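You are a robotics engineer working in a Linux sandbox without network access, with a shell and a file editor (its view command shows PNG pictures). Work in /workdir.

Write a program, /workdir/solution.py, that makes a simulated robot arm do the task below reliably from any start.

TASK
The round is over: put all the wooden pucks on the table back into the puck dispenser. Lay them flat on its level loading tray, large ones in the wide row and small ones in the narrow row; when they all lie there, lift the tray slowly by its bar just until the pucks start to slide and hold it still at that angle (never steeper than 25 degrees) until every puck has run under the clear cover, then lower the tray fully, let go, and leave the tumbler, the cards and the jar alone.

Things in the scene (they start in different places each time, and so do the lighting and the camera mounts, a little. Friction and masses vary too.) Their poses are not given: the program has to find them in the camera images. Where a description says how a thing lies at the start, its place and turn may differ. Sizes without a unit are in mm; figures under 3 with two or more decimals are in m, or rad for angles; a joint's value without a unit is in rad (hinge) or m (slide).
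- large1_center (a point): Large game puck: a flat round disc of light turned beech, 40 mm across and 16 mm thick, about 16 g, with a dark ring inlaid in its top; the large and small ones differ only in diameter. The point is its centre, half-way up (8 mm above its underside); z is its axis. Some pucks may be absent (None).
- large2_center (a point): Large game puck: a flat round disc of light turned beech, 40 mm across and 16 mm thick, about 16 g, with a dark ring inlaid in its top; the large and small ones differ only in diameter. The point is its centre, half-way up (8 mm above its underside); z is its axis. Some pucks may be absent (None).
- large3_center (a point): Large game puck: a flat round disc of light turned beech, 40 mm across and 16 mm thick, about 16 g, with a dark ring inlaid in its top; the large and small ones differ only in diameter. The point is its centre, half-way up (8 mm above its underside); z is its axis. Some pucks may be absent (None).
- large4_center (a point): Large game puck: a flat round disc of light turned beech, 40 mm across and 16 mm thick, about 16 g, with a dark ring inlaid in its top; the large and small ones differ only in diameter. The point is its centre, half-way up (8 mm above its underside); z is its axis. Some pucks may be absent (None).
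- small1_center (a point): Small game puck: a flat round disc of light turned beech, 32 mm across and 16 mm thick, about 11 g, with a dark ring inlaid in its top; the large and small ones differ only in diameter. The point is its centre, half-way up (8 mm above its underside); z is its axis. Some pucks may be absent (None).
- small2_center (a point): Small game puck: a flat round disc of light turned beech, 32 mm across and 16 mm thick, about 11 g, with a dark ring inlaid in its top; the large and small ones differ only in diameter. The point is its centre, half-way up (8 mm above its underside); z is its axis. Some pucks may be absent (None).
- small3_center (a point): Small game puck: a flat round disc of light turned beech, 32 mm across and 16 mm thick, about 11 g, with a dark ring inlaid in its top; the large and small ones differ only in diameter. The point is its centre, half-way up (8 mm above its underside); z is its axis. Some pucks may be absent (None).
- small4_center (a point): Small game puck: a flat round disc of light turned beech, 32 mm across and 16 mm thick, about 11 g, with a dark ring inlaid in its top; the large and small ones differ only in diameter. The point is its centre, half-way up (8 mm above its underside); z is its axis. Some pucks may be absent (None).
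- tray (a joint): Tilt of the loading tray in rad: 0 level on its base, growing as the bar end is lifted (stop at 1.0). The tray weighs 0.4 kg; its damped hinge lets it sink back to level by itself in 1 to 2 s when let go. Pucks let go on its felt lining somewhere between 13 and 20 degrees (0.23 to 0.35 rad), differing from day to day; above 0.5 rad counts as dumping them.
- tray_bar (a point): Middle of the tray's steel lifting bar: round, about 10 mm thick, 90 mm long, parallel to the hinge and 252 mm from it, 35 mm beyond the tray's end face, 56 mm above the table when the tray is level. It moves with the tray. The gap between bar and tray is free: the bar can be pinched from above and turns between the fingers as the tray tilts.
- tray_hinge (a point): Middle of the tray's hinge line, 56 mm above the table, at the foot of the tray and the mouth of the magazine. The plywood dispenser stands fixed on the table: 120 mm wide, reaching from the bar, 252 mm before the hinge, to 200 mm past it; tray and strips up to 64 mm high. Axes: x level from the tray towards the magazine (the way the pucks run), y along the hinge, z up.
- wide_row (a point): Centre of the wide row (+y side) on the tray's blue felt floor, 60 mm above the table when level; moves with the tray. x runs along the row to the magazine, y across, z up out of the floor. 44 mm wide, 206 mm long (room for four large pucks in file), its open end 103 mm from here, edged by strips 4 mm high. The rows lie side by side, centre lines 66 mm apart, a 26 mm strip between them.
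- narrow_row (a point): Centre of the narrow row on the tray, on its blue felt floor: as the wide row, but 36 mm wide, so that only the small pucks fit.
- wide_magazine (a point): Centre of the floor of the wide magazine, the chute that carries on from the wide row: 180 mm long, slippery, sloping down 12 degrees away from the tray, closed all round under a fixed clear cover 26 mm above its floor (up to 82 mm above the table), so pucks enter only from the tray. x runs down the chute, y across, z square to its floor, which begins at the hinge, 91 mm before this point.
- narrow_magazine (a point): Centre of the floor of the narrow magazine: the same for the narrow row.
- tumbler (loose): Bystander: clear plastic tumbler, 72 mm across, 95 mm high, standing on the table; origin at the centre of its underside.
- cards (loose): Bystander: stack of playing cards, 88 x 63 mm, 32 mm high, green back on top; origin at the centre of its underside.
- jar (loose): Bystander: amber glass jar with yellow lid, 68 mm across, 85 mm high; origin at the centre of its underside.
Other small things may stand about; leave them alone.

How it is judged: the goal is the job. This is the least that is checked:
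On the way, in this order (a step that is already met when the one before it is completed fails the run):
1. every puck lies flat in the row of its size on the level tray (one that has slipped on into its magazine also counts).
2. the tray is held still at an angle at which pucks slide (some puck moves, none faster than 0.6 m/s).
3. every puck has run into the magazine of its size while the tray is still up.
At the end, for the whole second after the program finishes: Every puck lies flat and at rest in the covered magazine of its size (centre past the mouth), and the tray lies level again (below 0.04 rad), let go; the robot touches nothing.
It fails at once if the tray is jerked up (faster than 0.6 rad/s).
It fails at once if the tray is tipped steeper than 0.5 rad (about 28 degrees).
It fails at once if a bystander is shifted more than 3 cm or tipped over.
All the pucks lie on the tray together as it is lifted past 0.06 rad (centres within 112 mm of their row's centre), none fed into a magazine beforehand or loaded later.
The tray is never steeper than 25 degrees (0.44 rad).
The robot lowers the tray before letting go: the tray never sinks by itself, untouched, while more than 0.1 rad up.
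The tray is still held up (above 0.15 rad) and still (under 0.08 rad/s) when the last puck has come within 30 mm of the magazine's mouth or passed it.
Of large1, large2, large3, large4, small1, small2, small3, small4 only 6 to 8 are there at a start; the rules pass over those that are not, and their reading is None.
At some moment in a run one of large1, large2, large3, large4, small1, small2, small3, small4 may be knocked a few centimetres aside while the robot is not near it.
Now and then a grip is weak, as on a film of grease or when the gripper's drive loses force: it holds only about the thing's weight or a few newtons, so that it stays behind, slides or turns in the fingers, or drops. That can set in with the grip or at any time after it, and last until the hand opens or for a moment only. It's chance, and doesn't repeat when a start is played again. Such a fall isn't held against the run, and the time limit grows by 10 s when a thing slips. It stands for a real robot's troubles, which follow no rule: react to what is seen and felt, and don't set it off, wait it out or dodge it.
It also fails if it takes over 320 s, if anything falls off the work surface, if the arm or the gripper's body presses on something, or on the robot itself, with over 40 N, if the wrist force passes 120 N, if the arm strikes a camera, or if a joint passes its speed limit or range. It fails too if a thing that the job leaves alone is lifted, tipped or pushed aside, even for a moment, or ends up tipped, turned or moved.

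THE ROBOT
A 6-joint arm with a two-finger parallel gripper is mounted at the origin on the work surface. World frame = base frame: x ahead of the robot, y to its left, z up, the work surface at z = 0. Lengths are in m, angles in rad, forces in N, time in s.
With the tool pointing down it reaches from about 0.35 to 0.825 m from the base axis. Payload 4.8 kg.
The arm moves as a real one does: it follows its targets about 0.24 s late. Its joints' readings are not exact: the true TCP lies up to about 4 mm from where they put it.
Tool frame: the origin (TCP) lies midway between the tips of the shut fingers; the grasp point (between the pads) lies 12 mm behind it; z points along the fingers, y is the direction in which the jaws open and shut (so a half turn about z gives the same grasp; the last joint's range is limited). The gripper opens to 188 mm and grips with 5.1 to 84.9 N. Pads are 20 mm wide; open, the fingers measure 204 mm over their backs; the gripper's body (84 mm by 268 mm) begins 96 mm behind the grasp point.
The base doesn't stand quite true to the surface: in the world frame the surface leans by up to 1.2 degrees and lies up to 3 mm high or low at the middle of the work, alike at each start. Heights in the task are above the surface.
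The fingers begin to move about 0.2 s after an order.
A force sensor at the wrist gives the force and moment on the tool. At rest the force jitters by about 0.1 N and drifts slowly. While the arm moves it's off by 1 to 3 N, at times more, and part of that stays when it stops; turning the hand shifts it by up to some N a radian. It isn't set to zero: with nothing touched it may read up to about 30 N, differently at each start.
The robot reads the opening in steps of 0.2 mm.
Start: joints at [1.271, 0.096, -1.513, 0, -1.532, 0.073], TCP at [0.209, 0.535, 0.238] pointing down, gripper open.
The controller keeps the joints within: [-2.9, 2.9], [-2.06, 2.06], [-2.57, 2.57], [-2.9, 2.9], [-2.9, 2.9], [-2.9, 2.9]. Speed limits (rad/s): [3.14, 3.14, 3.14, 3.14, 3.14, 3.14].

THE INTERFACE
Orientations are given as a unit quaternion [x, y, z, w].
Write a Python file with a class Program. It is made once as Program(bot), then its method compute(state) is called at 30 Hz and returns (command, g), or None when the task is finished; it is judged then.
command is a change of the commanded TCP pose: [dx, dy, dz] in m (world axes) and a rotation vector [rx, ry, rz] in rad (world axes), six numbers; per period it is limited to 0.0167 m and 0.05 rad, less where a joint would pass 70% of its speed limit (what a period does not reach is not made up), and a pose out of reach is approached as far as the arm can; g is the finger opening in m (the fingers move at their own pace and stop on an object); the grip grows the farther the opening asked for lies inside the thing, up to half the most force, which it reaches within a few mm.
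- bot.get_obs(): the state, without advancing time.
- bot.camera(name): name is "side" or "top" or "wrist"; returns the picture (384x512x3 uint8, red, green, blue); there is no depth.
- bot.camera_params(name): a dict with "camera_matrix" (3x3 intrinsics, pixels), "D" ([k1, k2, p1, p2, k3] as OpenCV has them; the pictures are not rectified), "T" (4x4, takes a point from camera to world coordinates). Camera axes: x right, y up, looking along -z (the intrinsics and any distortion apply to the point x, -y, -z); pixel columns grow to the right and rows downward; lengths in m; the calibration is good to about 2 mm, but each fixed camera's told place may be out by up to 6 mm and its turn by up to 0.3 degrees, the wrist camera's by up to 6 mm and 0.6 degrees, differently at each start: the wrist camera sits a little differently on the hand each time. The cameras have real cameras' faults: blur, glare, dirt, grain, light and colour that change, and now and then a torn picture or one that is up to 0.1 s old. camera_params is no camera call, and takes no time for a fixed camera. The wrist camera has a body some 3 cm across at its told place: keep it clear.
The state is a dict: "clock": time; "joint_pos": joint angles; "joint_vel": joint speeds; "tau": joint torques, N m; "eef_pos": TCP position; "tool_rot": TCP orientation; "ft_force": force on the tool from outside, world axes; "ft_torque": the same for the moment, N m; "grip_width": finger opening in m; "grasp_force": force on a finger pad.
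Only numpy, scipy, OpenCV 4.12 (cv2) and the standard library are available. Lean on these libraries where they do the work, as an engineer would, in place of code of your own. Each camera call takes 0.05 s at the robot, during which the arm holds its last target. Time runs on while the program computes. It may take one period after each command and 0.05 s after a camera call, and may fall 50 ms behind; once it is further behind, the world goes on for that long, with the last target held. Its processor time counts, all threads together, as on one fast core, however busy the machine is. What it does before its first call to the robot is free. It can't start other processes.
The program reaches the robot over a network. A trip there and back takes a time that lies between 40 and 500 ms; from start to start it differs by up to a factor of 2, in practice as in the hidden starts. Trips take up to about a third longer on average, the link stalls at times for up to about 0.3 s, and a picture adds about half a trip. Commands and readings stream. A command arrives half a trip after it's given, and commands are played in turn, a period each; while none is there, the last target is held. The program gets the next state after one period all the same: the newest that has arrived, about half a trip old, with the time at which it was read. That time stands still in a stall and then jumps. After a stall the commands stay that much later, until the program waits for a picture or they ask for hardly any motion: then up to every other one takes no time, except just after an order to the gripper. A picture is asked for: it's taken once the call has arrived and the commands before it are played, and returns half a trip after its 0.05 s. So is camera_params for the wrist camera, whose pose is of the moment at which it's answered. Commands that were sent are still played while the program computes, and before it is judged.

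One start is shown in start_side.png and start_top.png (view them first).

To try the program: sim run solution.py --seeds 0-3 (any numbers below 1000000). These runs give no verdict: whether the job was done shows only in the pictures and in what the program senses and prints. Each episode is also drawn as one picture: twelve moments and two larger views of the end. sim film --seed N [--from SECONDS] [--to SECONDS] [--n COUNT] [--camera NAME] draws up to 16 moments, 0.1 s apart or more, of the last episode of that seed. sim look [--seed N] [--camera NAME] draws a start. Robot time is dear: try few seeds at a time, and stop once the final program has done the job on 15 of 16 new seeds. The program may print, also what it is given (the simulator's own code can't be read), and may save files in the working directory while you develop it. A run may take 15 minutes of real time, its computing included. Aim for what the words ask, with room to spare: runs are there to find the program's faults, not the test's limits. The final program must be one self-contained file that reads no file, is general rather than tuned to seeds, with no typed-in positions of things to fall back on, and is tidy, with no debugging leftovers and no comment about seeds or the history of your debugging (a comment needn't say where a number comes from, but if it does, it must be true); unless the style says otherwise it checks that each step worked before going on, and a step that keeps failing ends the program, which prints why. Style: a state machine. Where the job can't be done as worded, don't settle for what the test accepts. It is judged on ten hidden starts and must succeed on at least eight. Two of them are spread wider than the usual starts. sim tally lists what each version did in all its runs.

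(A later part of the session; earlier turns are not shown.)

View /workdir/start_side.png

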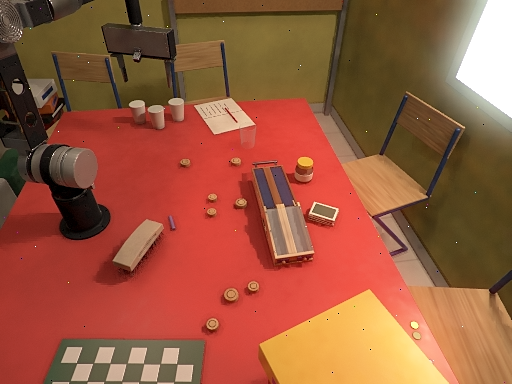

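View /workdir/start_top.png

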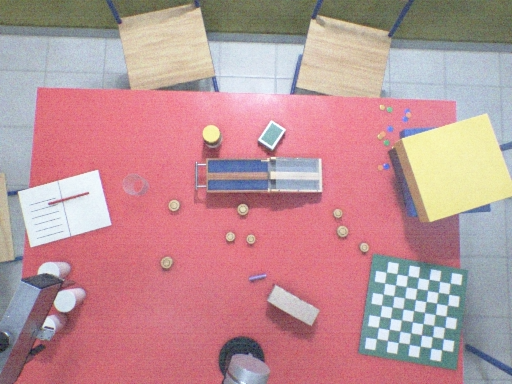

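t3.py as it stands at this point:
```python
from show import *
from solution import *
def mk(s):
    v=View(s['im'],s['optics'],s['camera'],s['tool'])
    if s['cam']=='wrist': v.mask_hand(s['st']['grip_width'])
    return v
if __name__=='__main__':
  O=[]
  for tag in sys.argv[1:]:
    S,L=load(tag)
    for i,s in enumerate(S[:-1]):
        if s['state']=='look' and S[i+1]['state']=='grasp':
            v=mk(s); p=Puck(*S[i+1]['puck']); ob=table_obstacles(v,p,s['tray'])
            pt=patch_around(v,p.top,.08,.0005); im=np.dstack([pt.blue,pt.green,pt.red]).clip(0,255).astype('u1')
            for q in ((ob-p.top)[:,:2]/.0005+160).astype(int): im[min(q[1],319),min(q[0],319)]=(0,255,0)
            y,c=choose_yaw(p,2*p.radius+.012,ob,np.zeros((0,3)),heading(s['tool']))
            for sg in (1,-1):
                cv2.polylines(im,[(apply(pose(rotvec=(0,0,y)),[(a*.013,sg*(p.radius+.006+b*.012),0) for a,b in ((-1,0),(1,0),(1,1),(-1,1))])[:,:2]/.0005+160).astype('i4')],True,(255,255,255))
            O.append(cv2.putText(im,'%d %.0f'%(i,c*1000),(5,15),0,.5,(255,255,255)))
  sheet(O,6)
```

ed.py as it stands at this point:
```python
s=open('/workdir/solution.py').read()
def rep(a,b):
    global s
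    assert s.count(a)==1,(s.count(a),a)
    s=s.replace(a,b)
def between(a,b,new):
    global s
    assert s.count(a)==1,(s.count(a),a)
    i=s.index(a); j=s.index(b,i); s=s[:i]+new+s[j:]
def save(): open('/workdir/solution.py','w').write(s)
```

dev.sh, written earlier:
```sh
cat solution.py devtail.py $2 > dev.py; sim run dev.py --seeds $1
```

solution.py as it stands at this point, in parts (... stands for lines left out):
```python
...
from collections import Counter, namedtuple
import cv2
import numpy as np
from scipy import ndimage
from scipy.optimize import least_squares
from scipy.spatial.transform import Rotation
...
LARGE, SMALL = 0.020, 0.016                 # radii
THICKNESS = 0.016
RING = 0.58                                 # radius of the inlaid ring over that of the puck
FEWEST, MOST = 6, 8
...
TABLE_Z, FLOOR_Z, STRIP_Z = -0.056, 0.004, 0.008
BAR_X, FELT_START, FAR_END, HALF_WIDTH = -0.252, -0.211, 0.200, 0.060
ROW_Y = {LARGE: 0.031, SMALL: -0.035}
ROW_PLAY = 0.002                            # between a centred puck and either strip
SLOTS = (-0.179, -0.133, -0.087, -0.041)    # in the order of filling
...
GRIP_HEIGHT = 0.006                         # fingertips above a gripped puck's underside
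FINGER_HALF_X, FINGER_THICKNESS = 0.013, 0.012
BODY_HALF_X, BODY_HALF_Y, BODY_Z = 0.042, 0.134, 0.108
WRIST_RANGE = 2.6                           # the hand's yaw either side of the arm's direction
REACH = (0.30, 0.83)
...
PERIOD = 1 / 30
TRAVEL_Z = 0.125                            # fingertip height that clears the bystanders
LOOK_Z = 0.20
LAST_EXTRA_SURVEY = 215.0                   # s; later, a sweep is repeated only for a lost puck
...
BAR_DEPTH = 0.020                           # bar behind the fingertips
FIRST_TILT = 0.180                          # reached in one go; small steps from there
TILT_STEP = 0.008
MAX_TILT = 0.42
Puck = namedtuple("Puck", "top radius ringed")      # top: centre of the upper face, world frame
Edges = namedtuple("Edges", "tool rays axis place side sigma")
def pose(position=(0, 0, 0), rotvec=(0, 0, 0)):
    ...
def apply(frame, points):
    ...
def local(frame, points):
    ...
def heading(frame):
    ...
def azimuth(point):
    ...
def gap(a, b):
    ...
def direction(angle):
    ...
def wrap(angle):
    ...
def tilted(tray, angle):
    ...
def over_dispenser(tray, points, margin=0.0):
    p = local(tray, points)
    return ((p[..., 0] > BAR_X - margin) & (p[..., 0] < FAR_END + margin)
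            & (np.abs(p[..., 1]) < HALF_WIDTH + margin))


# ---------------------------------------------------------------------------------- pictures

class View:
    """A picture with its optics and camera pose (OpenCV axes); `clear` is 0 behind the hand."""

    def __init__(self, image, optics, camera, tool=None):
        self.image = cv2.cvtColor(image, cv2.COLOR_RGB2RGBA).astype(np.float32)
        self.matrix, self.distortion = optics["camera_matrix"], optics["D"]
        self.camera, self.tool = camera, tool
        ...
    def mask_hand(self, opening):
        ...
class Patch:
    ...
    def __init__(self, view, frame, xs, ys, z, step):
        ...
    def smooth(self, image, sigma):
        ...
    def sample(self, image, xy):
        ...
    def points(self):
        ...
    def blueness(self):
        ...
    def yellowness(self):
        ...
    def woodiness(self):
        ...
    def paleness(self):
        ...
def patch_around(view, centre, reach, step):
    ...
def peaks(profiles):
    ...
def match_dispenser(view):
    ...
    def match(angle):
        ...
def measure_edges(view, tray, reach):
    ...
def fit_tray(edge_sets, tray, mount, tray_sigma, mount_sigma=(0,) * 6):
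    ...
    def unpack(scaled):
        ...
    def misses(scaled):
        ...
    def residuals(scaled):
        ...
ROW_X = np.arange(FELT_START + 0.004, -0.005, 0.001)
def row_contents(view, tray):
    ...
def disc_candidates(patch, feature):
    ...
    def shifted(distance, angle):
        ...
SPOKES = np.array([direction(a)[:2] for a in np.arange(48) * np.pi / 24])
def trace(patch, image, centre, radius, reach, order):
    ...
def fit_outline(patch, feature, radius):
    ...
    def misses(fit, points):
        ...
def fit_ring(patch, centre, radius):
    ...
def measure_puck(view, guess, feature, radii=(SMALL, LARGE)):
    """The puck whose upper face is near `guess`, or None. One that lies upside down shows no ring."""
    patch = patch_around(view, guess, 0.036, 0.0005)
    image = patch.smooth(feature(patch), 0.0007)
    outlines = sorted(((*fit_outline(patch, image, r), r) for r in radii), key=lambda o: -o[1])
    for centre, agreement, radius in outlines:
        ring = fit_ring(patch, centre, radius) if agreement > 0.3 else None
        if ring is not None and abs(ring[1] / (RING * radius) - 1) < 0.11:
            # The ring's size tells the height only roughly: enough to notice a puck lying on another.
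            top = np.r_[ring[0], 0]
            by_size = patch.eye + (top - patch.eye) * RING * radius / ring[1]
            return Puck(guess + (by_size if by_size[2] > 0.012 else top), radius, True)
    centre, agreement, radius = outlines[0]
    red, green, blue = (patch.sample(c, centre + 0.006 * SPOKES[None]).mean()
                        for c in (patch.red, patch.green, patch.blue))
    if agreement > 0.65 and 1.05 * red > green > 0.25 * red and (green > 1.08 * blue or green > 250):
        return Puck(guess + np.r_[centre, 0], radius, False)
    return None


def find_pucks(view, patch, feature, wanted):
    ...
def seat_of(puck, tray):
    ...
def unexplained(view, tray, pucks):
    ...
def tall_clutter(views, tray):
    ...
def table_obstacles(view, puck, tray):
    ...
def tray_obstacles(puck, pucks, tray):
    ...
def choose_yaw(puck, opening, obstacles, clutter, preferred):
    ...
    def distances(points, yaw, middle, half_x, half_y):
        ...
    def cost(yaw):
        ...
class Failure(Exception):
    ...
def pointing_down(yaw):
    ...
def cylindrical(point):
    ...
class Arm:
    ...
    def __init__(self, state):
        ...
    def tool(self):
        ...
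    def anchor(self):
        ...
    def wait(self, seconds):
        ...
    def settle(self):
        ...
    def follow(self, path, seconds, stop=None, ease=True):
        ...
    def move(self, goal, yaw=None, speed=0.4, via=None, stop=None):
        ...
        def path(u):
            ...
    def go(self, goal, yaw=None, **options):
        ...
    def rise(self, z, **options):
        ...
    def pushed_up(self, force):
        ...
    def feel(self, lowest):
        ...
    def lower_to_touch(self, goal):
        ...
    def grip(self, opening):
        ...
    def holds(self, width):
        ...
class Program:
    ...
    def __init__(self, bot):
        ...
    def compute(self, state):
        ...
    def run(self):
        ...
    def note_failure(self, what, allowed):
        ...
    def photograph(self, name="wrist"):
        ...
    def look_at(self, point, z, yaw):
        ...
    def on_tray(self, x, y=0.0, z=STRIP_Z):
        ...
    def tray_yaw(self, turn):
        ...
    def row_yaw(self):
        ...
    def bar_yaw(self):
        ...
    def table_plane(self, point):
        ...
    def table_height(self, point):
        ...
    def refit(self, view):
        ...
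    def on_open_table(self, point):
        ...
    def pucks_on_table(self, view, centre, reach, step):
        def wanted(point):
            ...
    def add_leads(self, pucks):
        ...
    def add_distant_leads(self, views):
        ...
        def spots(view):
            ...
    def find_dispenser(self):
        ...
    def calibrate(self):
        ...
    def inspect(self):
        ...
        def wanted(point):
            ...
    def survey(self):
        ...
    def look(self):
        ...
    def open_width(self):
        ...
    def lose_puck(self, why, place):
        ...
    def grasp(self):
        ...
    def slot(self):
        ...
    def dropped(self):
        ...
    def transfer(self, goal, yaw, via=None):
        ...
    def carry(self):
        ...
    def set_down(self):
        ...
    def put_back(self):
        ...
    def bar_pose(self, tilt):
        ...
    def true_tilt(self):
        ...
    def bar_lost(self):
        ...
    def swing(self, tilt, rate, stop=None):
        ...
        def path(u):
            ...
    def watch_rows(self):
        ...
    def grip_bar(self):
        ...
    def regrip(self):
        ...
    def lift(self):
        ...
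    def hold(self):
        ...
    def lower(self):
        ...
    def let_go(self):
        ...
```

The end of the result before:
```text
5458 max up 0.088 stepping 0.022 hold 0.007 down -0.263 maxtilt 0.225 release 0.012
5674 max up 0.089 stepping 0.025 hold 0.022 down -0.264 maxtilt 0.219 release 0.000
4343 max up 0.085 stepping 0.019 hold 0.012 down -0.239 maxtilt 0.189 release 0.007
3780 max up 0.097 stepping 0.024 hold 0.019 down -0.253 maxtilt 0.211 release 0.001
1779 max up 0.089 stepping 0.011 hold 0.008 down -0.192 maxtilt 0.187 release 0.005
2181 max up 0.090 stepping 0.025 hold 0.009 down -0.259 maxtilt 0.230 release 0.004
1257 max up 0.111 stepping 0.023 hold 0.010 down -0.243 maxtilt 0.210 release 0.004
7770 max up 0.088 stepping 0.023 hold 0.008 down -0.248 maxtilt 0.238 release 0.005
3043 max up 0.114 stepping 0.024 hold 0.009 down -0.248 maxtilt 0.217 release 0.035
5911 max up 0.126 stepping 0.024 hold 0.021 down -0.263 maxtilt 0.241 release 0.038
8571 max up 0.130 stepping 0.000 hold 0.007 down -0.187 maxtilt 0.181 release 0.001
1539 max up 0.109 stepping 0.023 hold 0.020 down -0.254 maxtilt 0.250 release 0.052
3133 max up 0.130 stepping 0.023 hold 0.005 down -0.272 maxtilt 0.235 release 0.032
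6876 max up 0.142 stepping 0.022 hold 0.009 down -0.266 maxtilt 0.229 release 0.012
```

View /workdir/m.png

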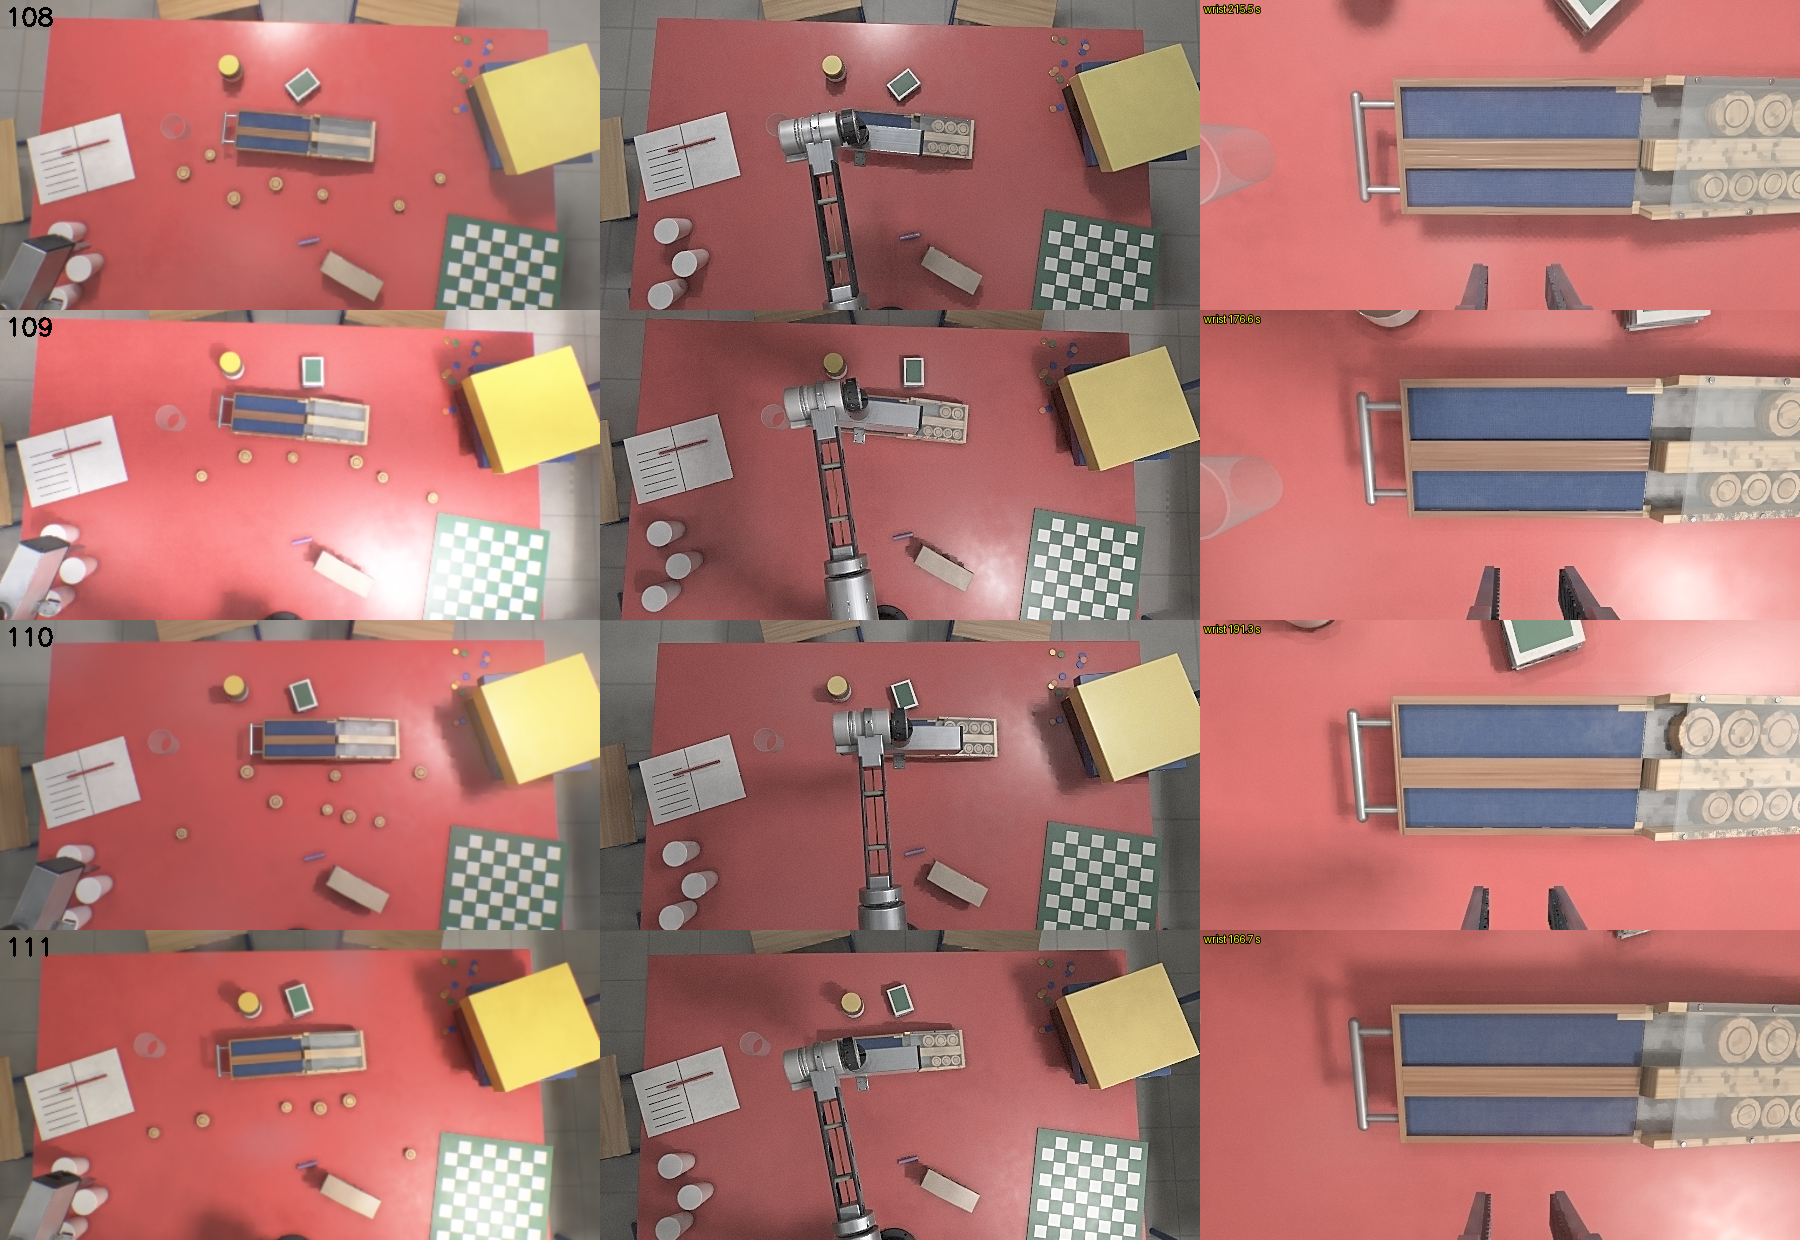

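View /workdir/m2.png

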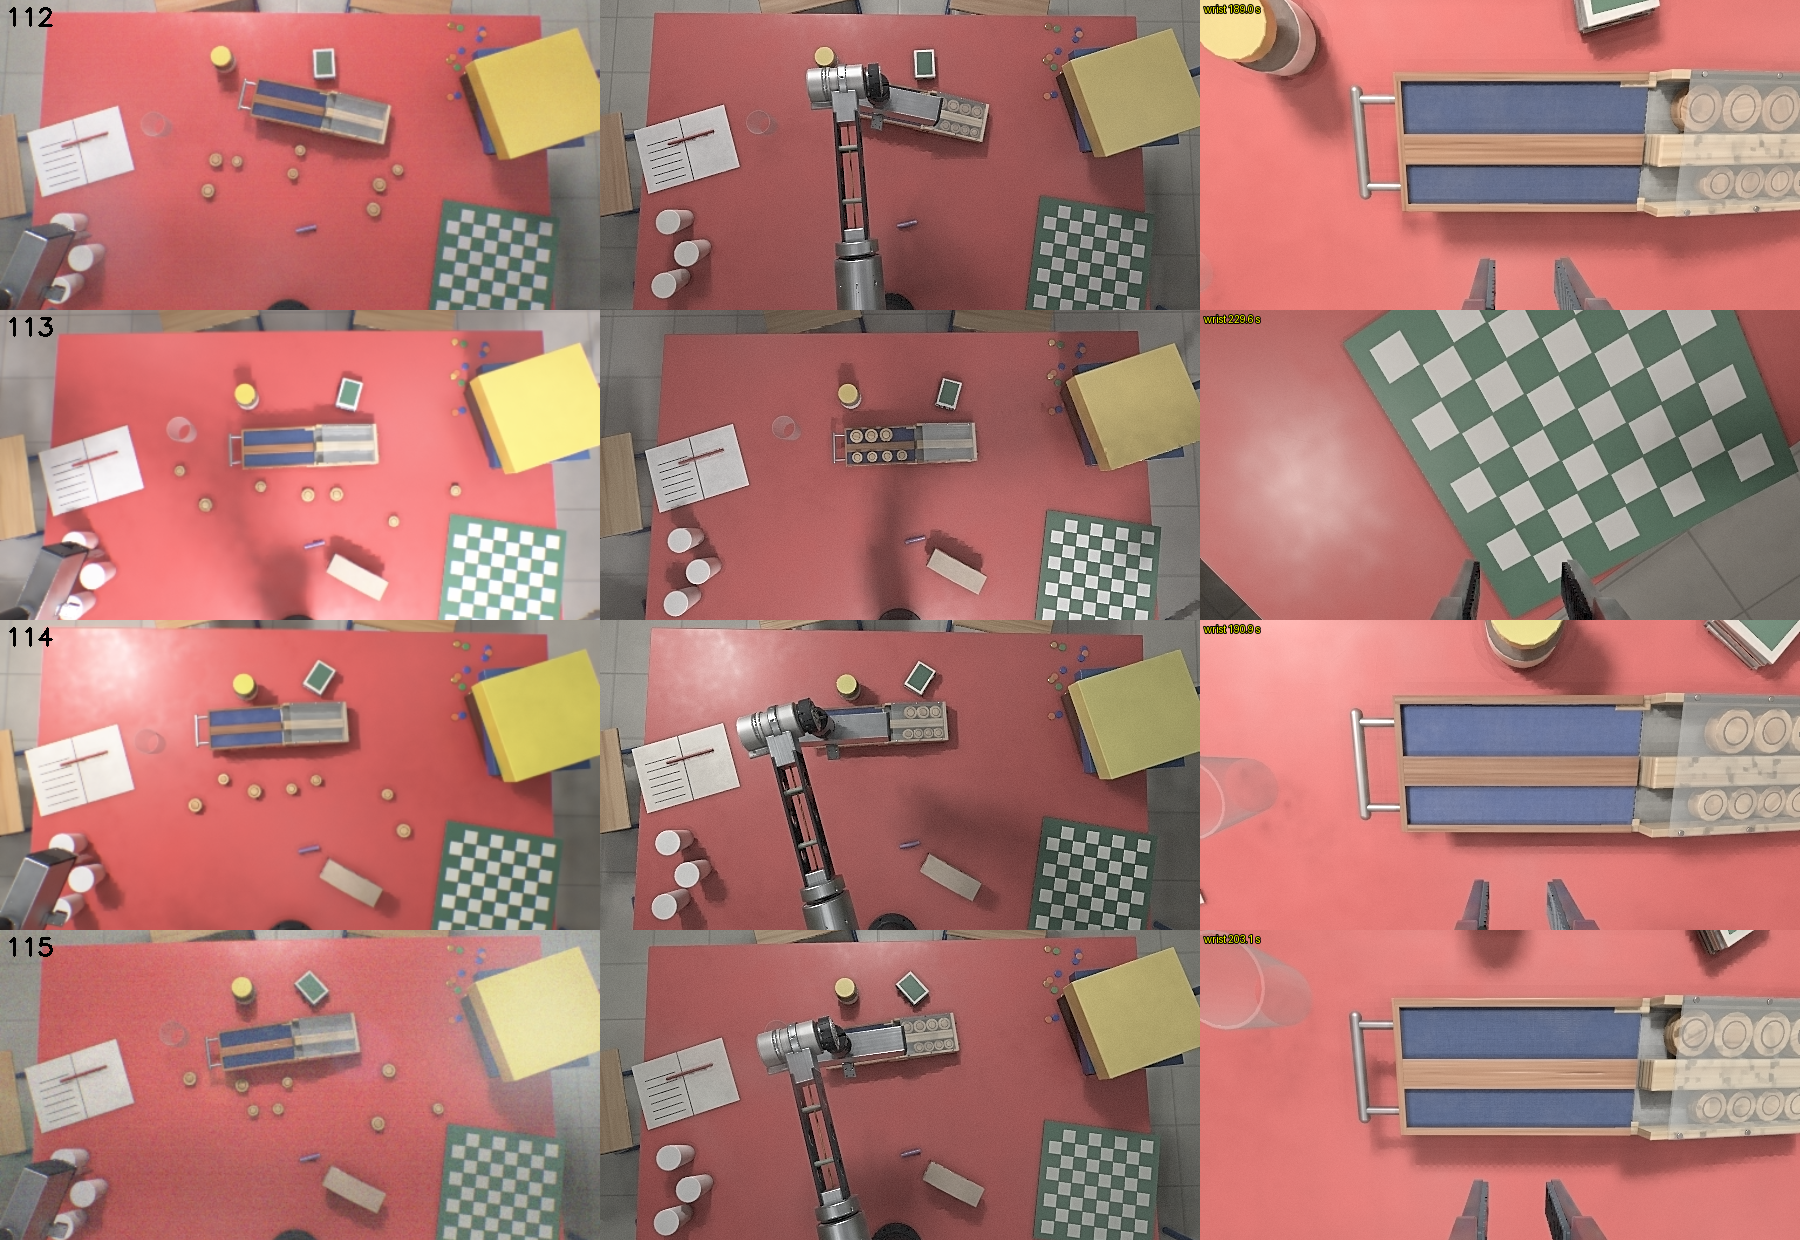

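```bash
cd /workdir; cp solution.py v_15of16.py; sh dev.sh 113 | tail -8; cat > t10.py <<'E'
from t3 import *
S,L=load(); O=[]
k=[i for i,s in enumerate(S) if s['state']=='survey'][0]
for i,s in list(enumerate(S))[k:]:
    if s['cam']!='wrist' or s['state'] not in('survey','look'): continue
    v=mk(s); P=Program(None); P.tray=s['tray']; c=v.tool[:3,3]+.06*v.tool[:3,0]
    for b in P.pucks_on_table(v,c,*((.16,.002) if s['state']=='look' else (.36,.0025))):
        p=patch_around(v,b.top,.05,.0006)
        print(i,s['state'],b.top.round(3),b.radius,b.ringed,[int(a[75:92,75:92].mean()) for a in (p.red,p.green,p.blue)])
        O.append(cv2.putText(np.dstack([p.blue,p.green,p.red]).clip(0,255).astype('u1'),'%d %d %d'%(i,b.radius*1000,b.ringed),(2,12),0,.45,(0,0,255)))
if O: sheet(O[:40],8)
E
python3 t10.py | head -40
```

View /workdir/m.png

```text
    216.3 s: no puck lies where one was expected
    222.5 s: no puck lies where one was expected
    228.6 s: no puck lies where one was expected
    230.7 s: no puck lies where one was expected
    Stopped in state look: no puck lies where one was expected (13 times)
    tag 223675242 loaded [0.016, 0.016, 0.016, 0.016, 0.02, 0.02, 0.02] tilt 0.000
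seed 113 drawn, picture: /workdir/pics/film_39_113.png
1 run
35 survey [ 0.249 -0.568  0.027] 0.02 False [101, 105, 69]
35 survey [ 0.282 -0.613  0.027] 0.02 False [95, 100, 66]
35 survey [ 0.139 -0.511  0.027] 0.02 False [116, 120, 83]
35 survey [ 0.27  -0.691  0.027] 0.02 False [95, 99, 70]
36 survey [ 0.249 -0.569  0.024] 0.02 False [64, 51, 21]
43 look [ 0.205 -0.603  0.029] 0.02 False [100, 105, 71]
43 look [ 0.14  -0.515  0.029] 0.02 False [133, 137, 104]
44 look [ 0.173 -0.56   0.029] 0.02 False [136, 140, 103]
46 look [ 0.113 -0.669  0.03 ] 0.02 False [107, 111, 72]
46 look [ 0.081 -0.624  0.03 ] 0.02 False [113, 118, 80]
47 look [ 0.161 -0.637  0.029] 0.02 False [118, 122, 86]
47 look [ 0.174 -0.56   0.029] 0.02 False [135, 139, 104]
48 look [ 0.251 -0.573  0.029] 0.02 False [124, 129, 90]
50 look [ 0.193 -0.681  0.029] 0.02 False [104, 109, 74]
50 look [ 0.172 -0.559  0.029] 0.02 False [122, 127, 90]
50 look [ 0.128 -0.592  0.029] 0.02 False [126, 129, 93]
50 look [ 0.139 -0.515  0.029] 0.02 False [136, 141, 106]
51 look [ 0.128 -0.591  0.029] 0.02 False [120, 124, 89]
52 look [ 0.226 -0.727  0.029] 0.02 False [104, 109, 75]
52 look [ 0.217 -0.528  0.029] 0.02 False [122, 127, 89]
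52 look [ 0.161 -0.637  0.029] 0.02 False [123, 128, 92]
54 look [ 0.113 -0.669  0.03 ] 0.02 False [107, 111, 72]
54 look [ 0.246 -0.571  0.03 ] 0.02 False [103, 108, 72]
54 look [ 0.279 -0.615  0.03 ] 0.02 False [96, 100, 70]
55 look [ 0.174 -0.56   0.029] 0.02 False [133, 136, 102]
56 look [ 0.251 -0.573  0.029] 0.02 False [124, 129, 90]
56 look [ 0.239 -0.65   0.029] 0.02 False [121, 126, 88]
56 look [ 0.174 -0.561  0.029] 0.02 False [153, 156, 118]
58 look [ 0.193 -0.681  0.029] 0.02 False [104, 109, 73]
58 look [ 0.139 -0.515  0.029] 0.02 False [136, 140, 105]
60 look [ 0.147 -0.715  0.03 ] 0.02 False [107, 112, 75]
61 look [ 0.116 -0.671  0.03 ] 0.02 False [122, 126, 90]
62 look [ 0.116 -0.672  0.03 ] 0.02 False [145, 147, 110]
64 look [ 0.093 -0.55   0.031] 0.02 False [126, 131, 93]
66 look [ 0.068 -0.703  0.03 ] 0.02 False [108, 114, 74]
66 look [ 0.19  -0.682  0.03 ] 0.02 False [92, 97, 68]
67 look [ 0.161 -0.639  0.03 ] 0.02 False [138, 142, 107]
```

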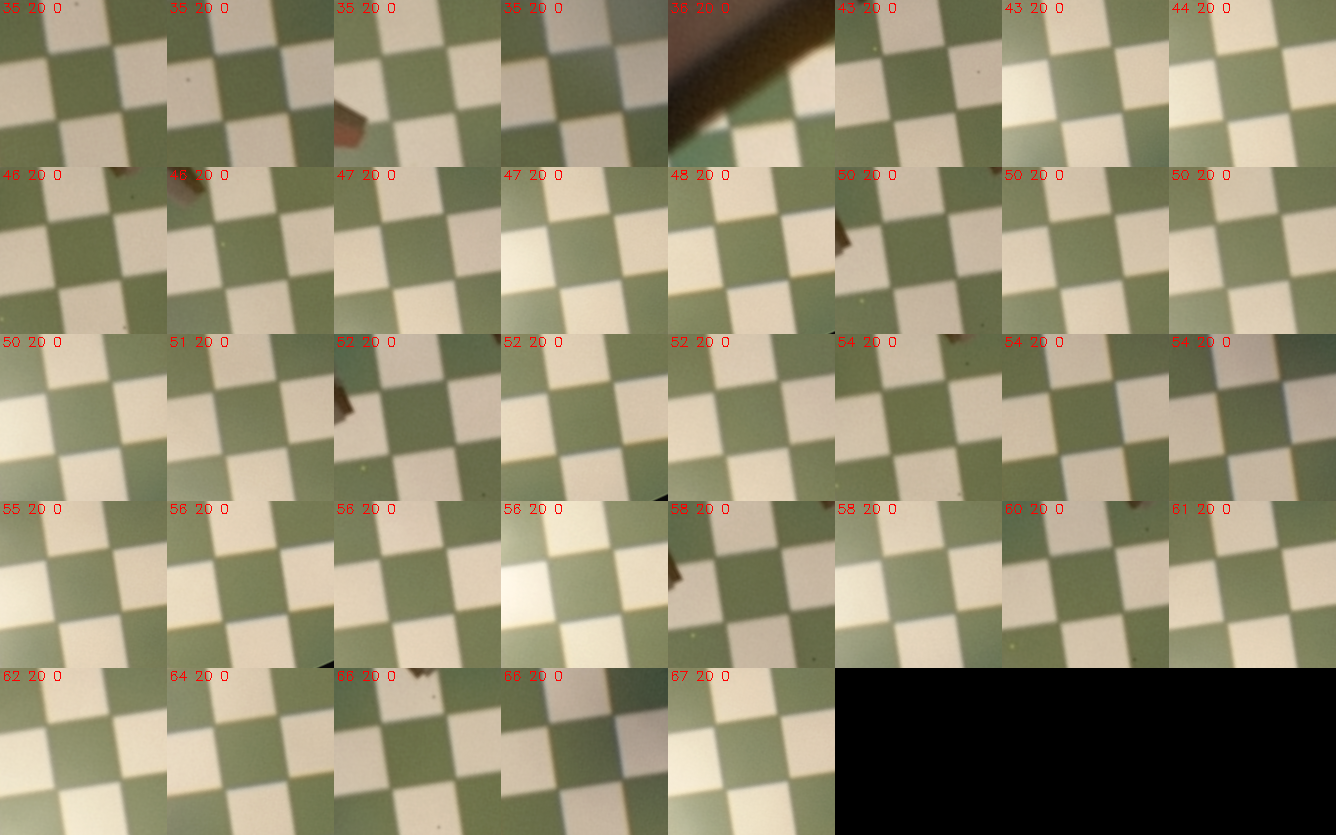

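```bash
cd /workdir; python3 - <<'E'
from ed import *
rep('''    if agreement > 0.65 and 1.05 * red > green > 0.25 * red and (green > 1.08 * blue or green > 250):
''','''    beech = 1.05 * red > green > 0.25 * red and (green > 1.08 * blue or green > 250)
    paler = green > np.median(patch.sample(patch.green, centre + (radius + 0.006) * SPOKES[None]))
    if agreement > 0.65 and beech and paler:
''')
rep("(OpenCV axes); `clear` is 0 behind the hand.","(OpenCV axes); a fourth channel is 0 behind the hand.")
save()
E
diff v_15of16.py solution.py; echo "phantoms left:"; python3 t10.py | head; OMP_NUM_THREADS=1 python3 t6.py 19 | head -1
cp v_15of16.py old_solution.py; OMP_NUM_THREADS=1 python3 t8.py | grep new
```

```text
103c103
<     """A picture with its optics and camera pose (OpenCV axes); `clear` is 0 behind the hand."""
---
>     """A picture with its optics and camera pose (OpenCV axes); a fourth channel is 0 behind the hand."""
371c371,373
<     if agreement > 0.65 and 1.05 * red > green > 0.25 * red and (green > 1.08 * blue or green > 250):
---
>     beech = 1.05 * red > green > 0.25 * red and (green > 1.08 * blue or green > 250)
>     paler = green > np.median(patch.sample(patch.green, centre + (radius + 0.006) * SPOKES[None]))
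>     if agreement > 0.65 and beech and paler:
phantoms left:
36 survey [ 0.249 -0.569  0.024] 0.02 False [64, 51, 21]
[(('inspect', 'ok'), 710), (('look', 'miss'), 2), (('look', 'ok'), 259), (('survey', 'miss'), 2), (('survey', 'ok'), 14)]
('inspect', 'bright', 'new') {'extra': 1, 'ok': 321, 'okring?': 2, 'unexpl': 3}
('inspect', 'dark', 'new') {'off': 1, 'ok': 322, 'unexpl': 1}
('inspect', 'plain', 'new') {'ok': 740, 'unexpl': 2}
('look', 'bright', 'new') {'miss': 14, 'ok': 64, 'okring?': 3}
('look', 'dark', 'new') {'extra': 2, 'miss': 4, 'ok': 77}
('look', 'plain', 'new') {'ok': 171}
('survey', 'bright', 'new') {'miss': 8, 'off': 1, 'ok': 11, 'okring?': 1, 'size': 1}
('survey', 'dark', 'new') {'extra': 3, 'miss': 7, 'off': 2, 'ok': 10, 'okring?': 1, 'size': 2}
('survey', 'plain', 'new') {'miss': 4, 'ok': 41}
```

```bash
cd /workdir; sim run solution.py --seeds 113; python3 - <<'E'
import glob,cv2
f=max(glob.glob('pics/film_*_113.png'),key=lambda p:int(p.split('_')[1])); cv2.imwrite('m.png',cv2.imread(f))
E
sim tally; grep -n -i -e seed -e debug -e pickle -e 'open(' solution.py; grep -h -B1 ' hold leads' d/*.txt | grep -o 'true [0-9.]*' | sort | tr '\n' ' '
```

View /workdir/m.png

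```text
seed 113: ran (195.24 s, 2.13 s of it while the program computed)
  peaks (forces smoothed over 0.04 s; joint_speed as a share of its limit): {'wrist_N': 19.56, 'joint_speed': 0.5}
  printed:
    Done: the pucks are in the dispenser.
seed 113 drawn, picture: /workdir/pics/film_40_113.png
1 run
version 1, probe0.py: 1 runs, on seeds 1; peak wrist force 0 N, highest fall 0 mm, largest shift of a thing to be left alone 0 mm
version 2, probe1.py: 1 runs, on seeds 1; peak wrist force 13 N, highest fall 0 mm, largest shift of a thing to be left alone 0 mm
version 3, dev.py: 1 runs, on seeds 1; peak wrist force 15 N, highest fall 1 mm, largest shift of a thing to be left alone 0 mm
version 4, dev.py: 4 runs, on seeds 2-5; peak wrist force 29 N, highest fall 1 mm, largest shift of a thing to be left alone 0 mm
version 5, dev.py: 6 runs, on seeds 9-14; peak wrist force 25 N, highest fall 3 mm, largest shift of a thing to be left alone 0 mm
version 6, dev.py: 4 runs, on seeds 20-23; peak wrist force 25 N, highest fall 92 mm, largest shift of a thing to be left alone 0 mm
version 7, dev.py: 3 runs, on seeds 21-23; peak wrist force 26 N, highest fall 92 mm, largest shift of a thing to be left alone 0 mm
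version 8, dev.py: 1 runs, on seeds 24; peak wrist force 19 N, highest fall 0 mm, largest shift of a thing to be left alone 0 mm
version 9, dev.py: 1 runs, on seeds 24; peak wrist force 18 N, highest fall 1 mm, largest shift of a thing to be left alone 0 mm
version 10, solution.py: 16 runs, on seeds 100-115; peak wrist force 28 N, highest fall 2 mm, largest shift of a thing to be left alone 0 mm
version 11, dev.py: 1 runs, on seeds 113; peak wrist force 18 N, highest fall 0 mm, largest shift of a thing to be left alone 0 mm
version 12, solution.py as it stands: 1 runs, on seeds 113; peak wrist force 20 N, highest fall 1 mm, largest shift of a thing to be left alone 0 mm
true 0.172 true 0.172 true 0.173 true 0.177 true 0.195 true 0.200 true 0.200 true 0.206 true 0.207 true 0.209 true 0.223 true 0.227 true 0.232 true 0.238
```

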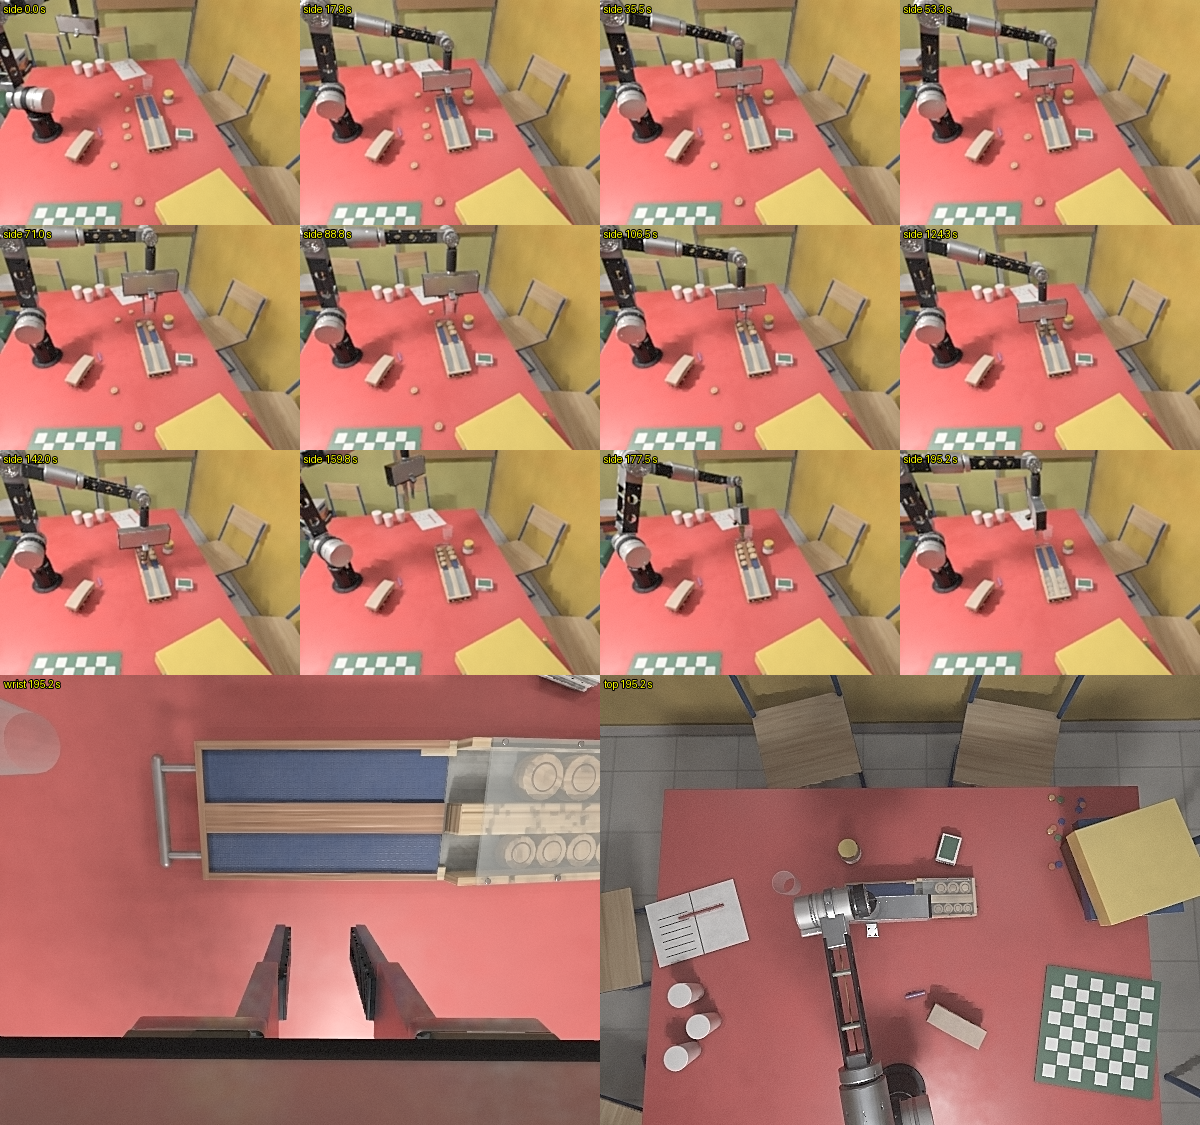

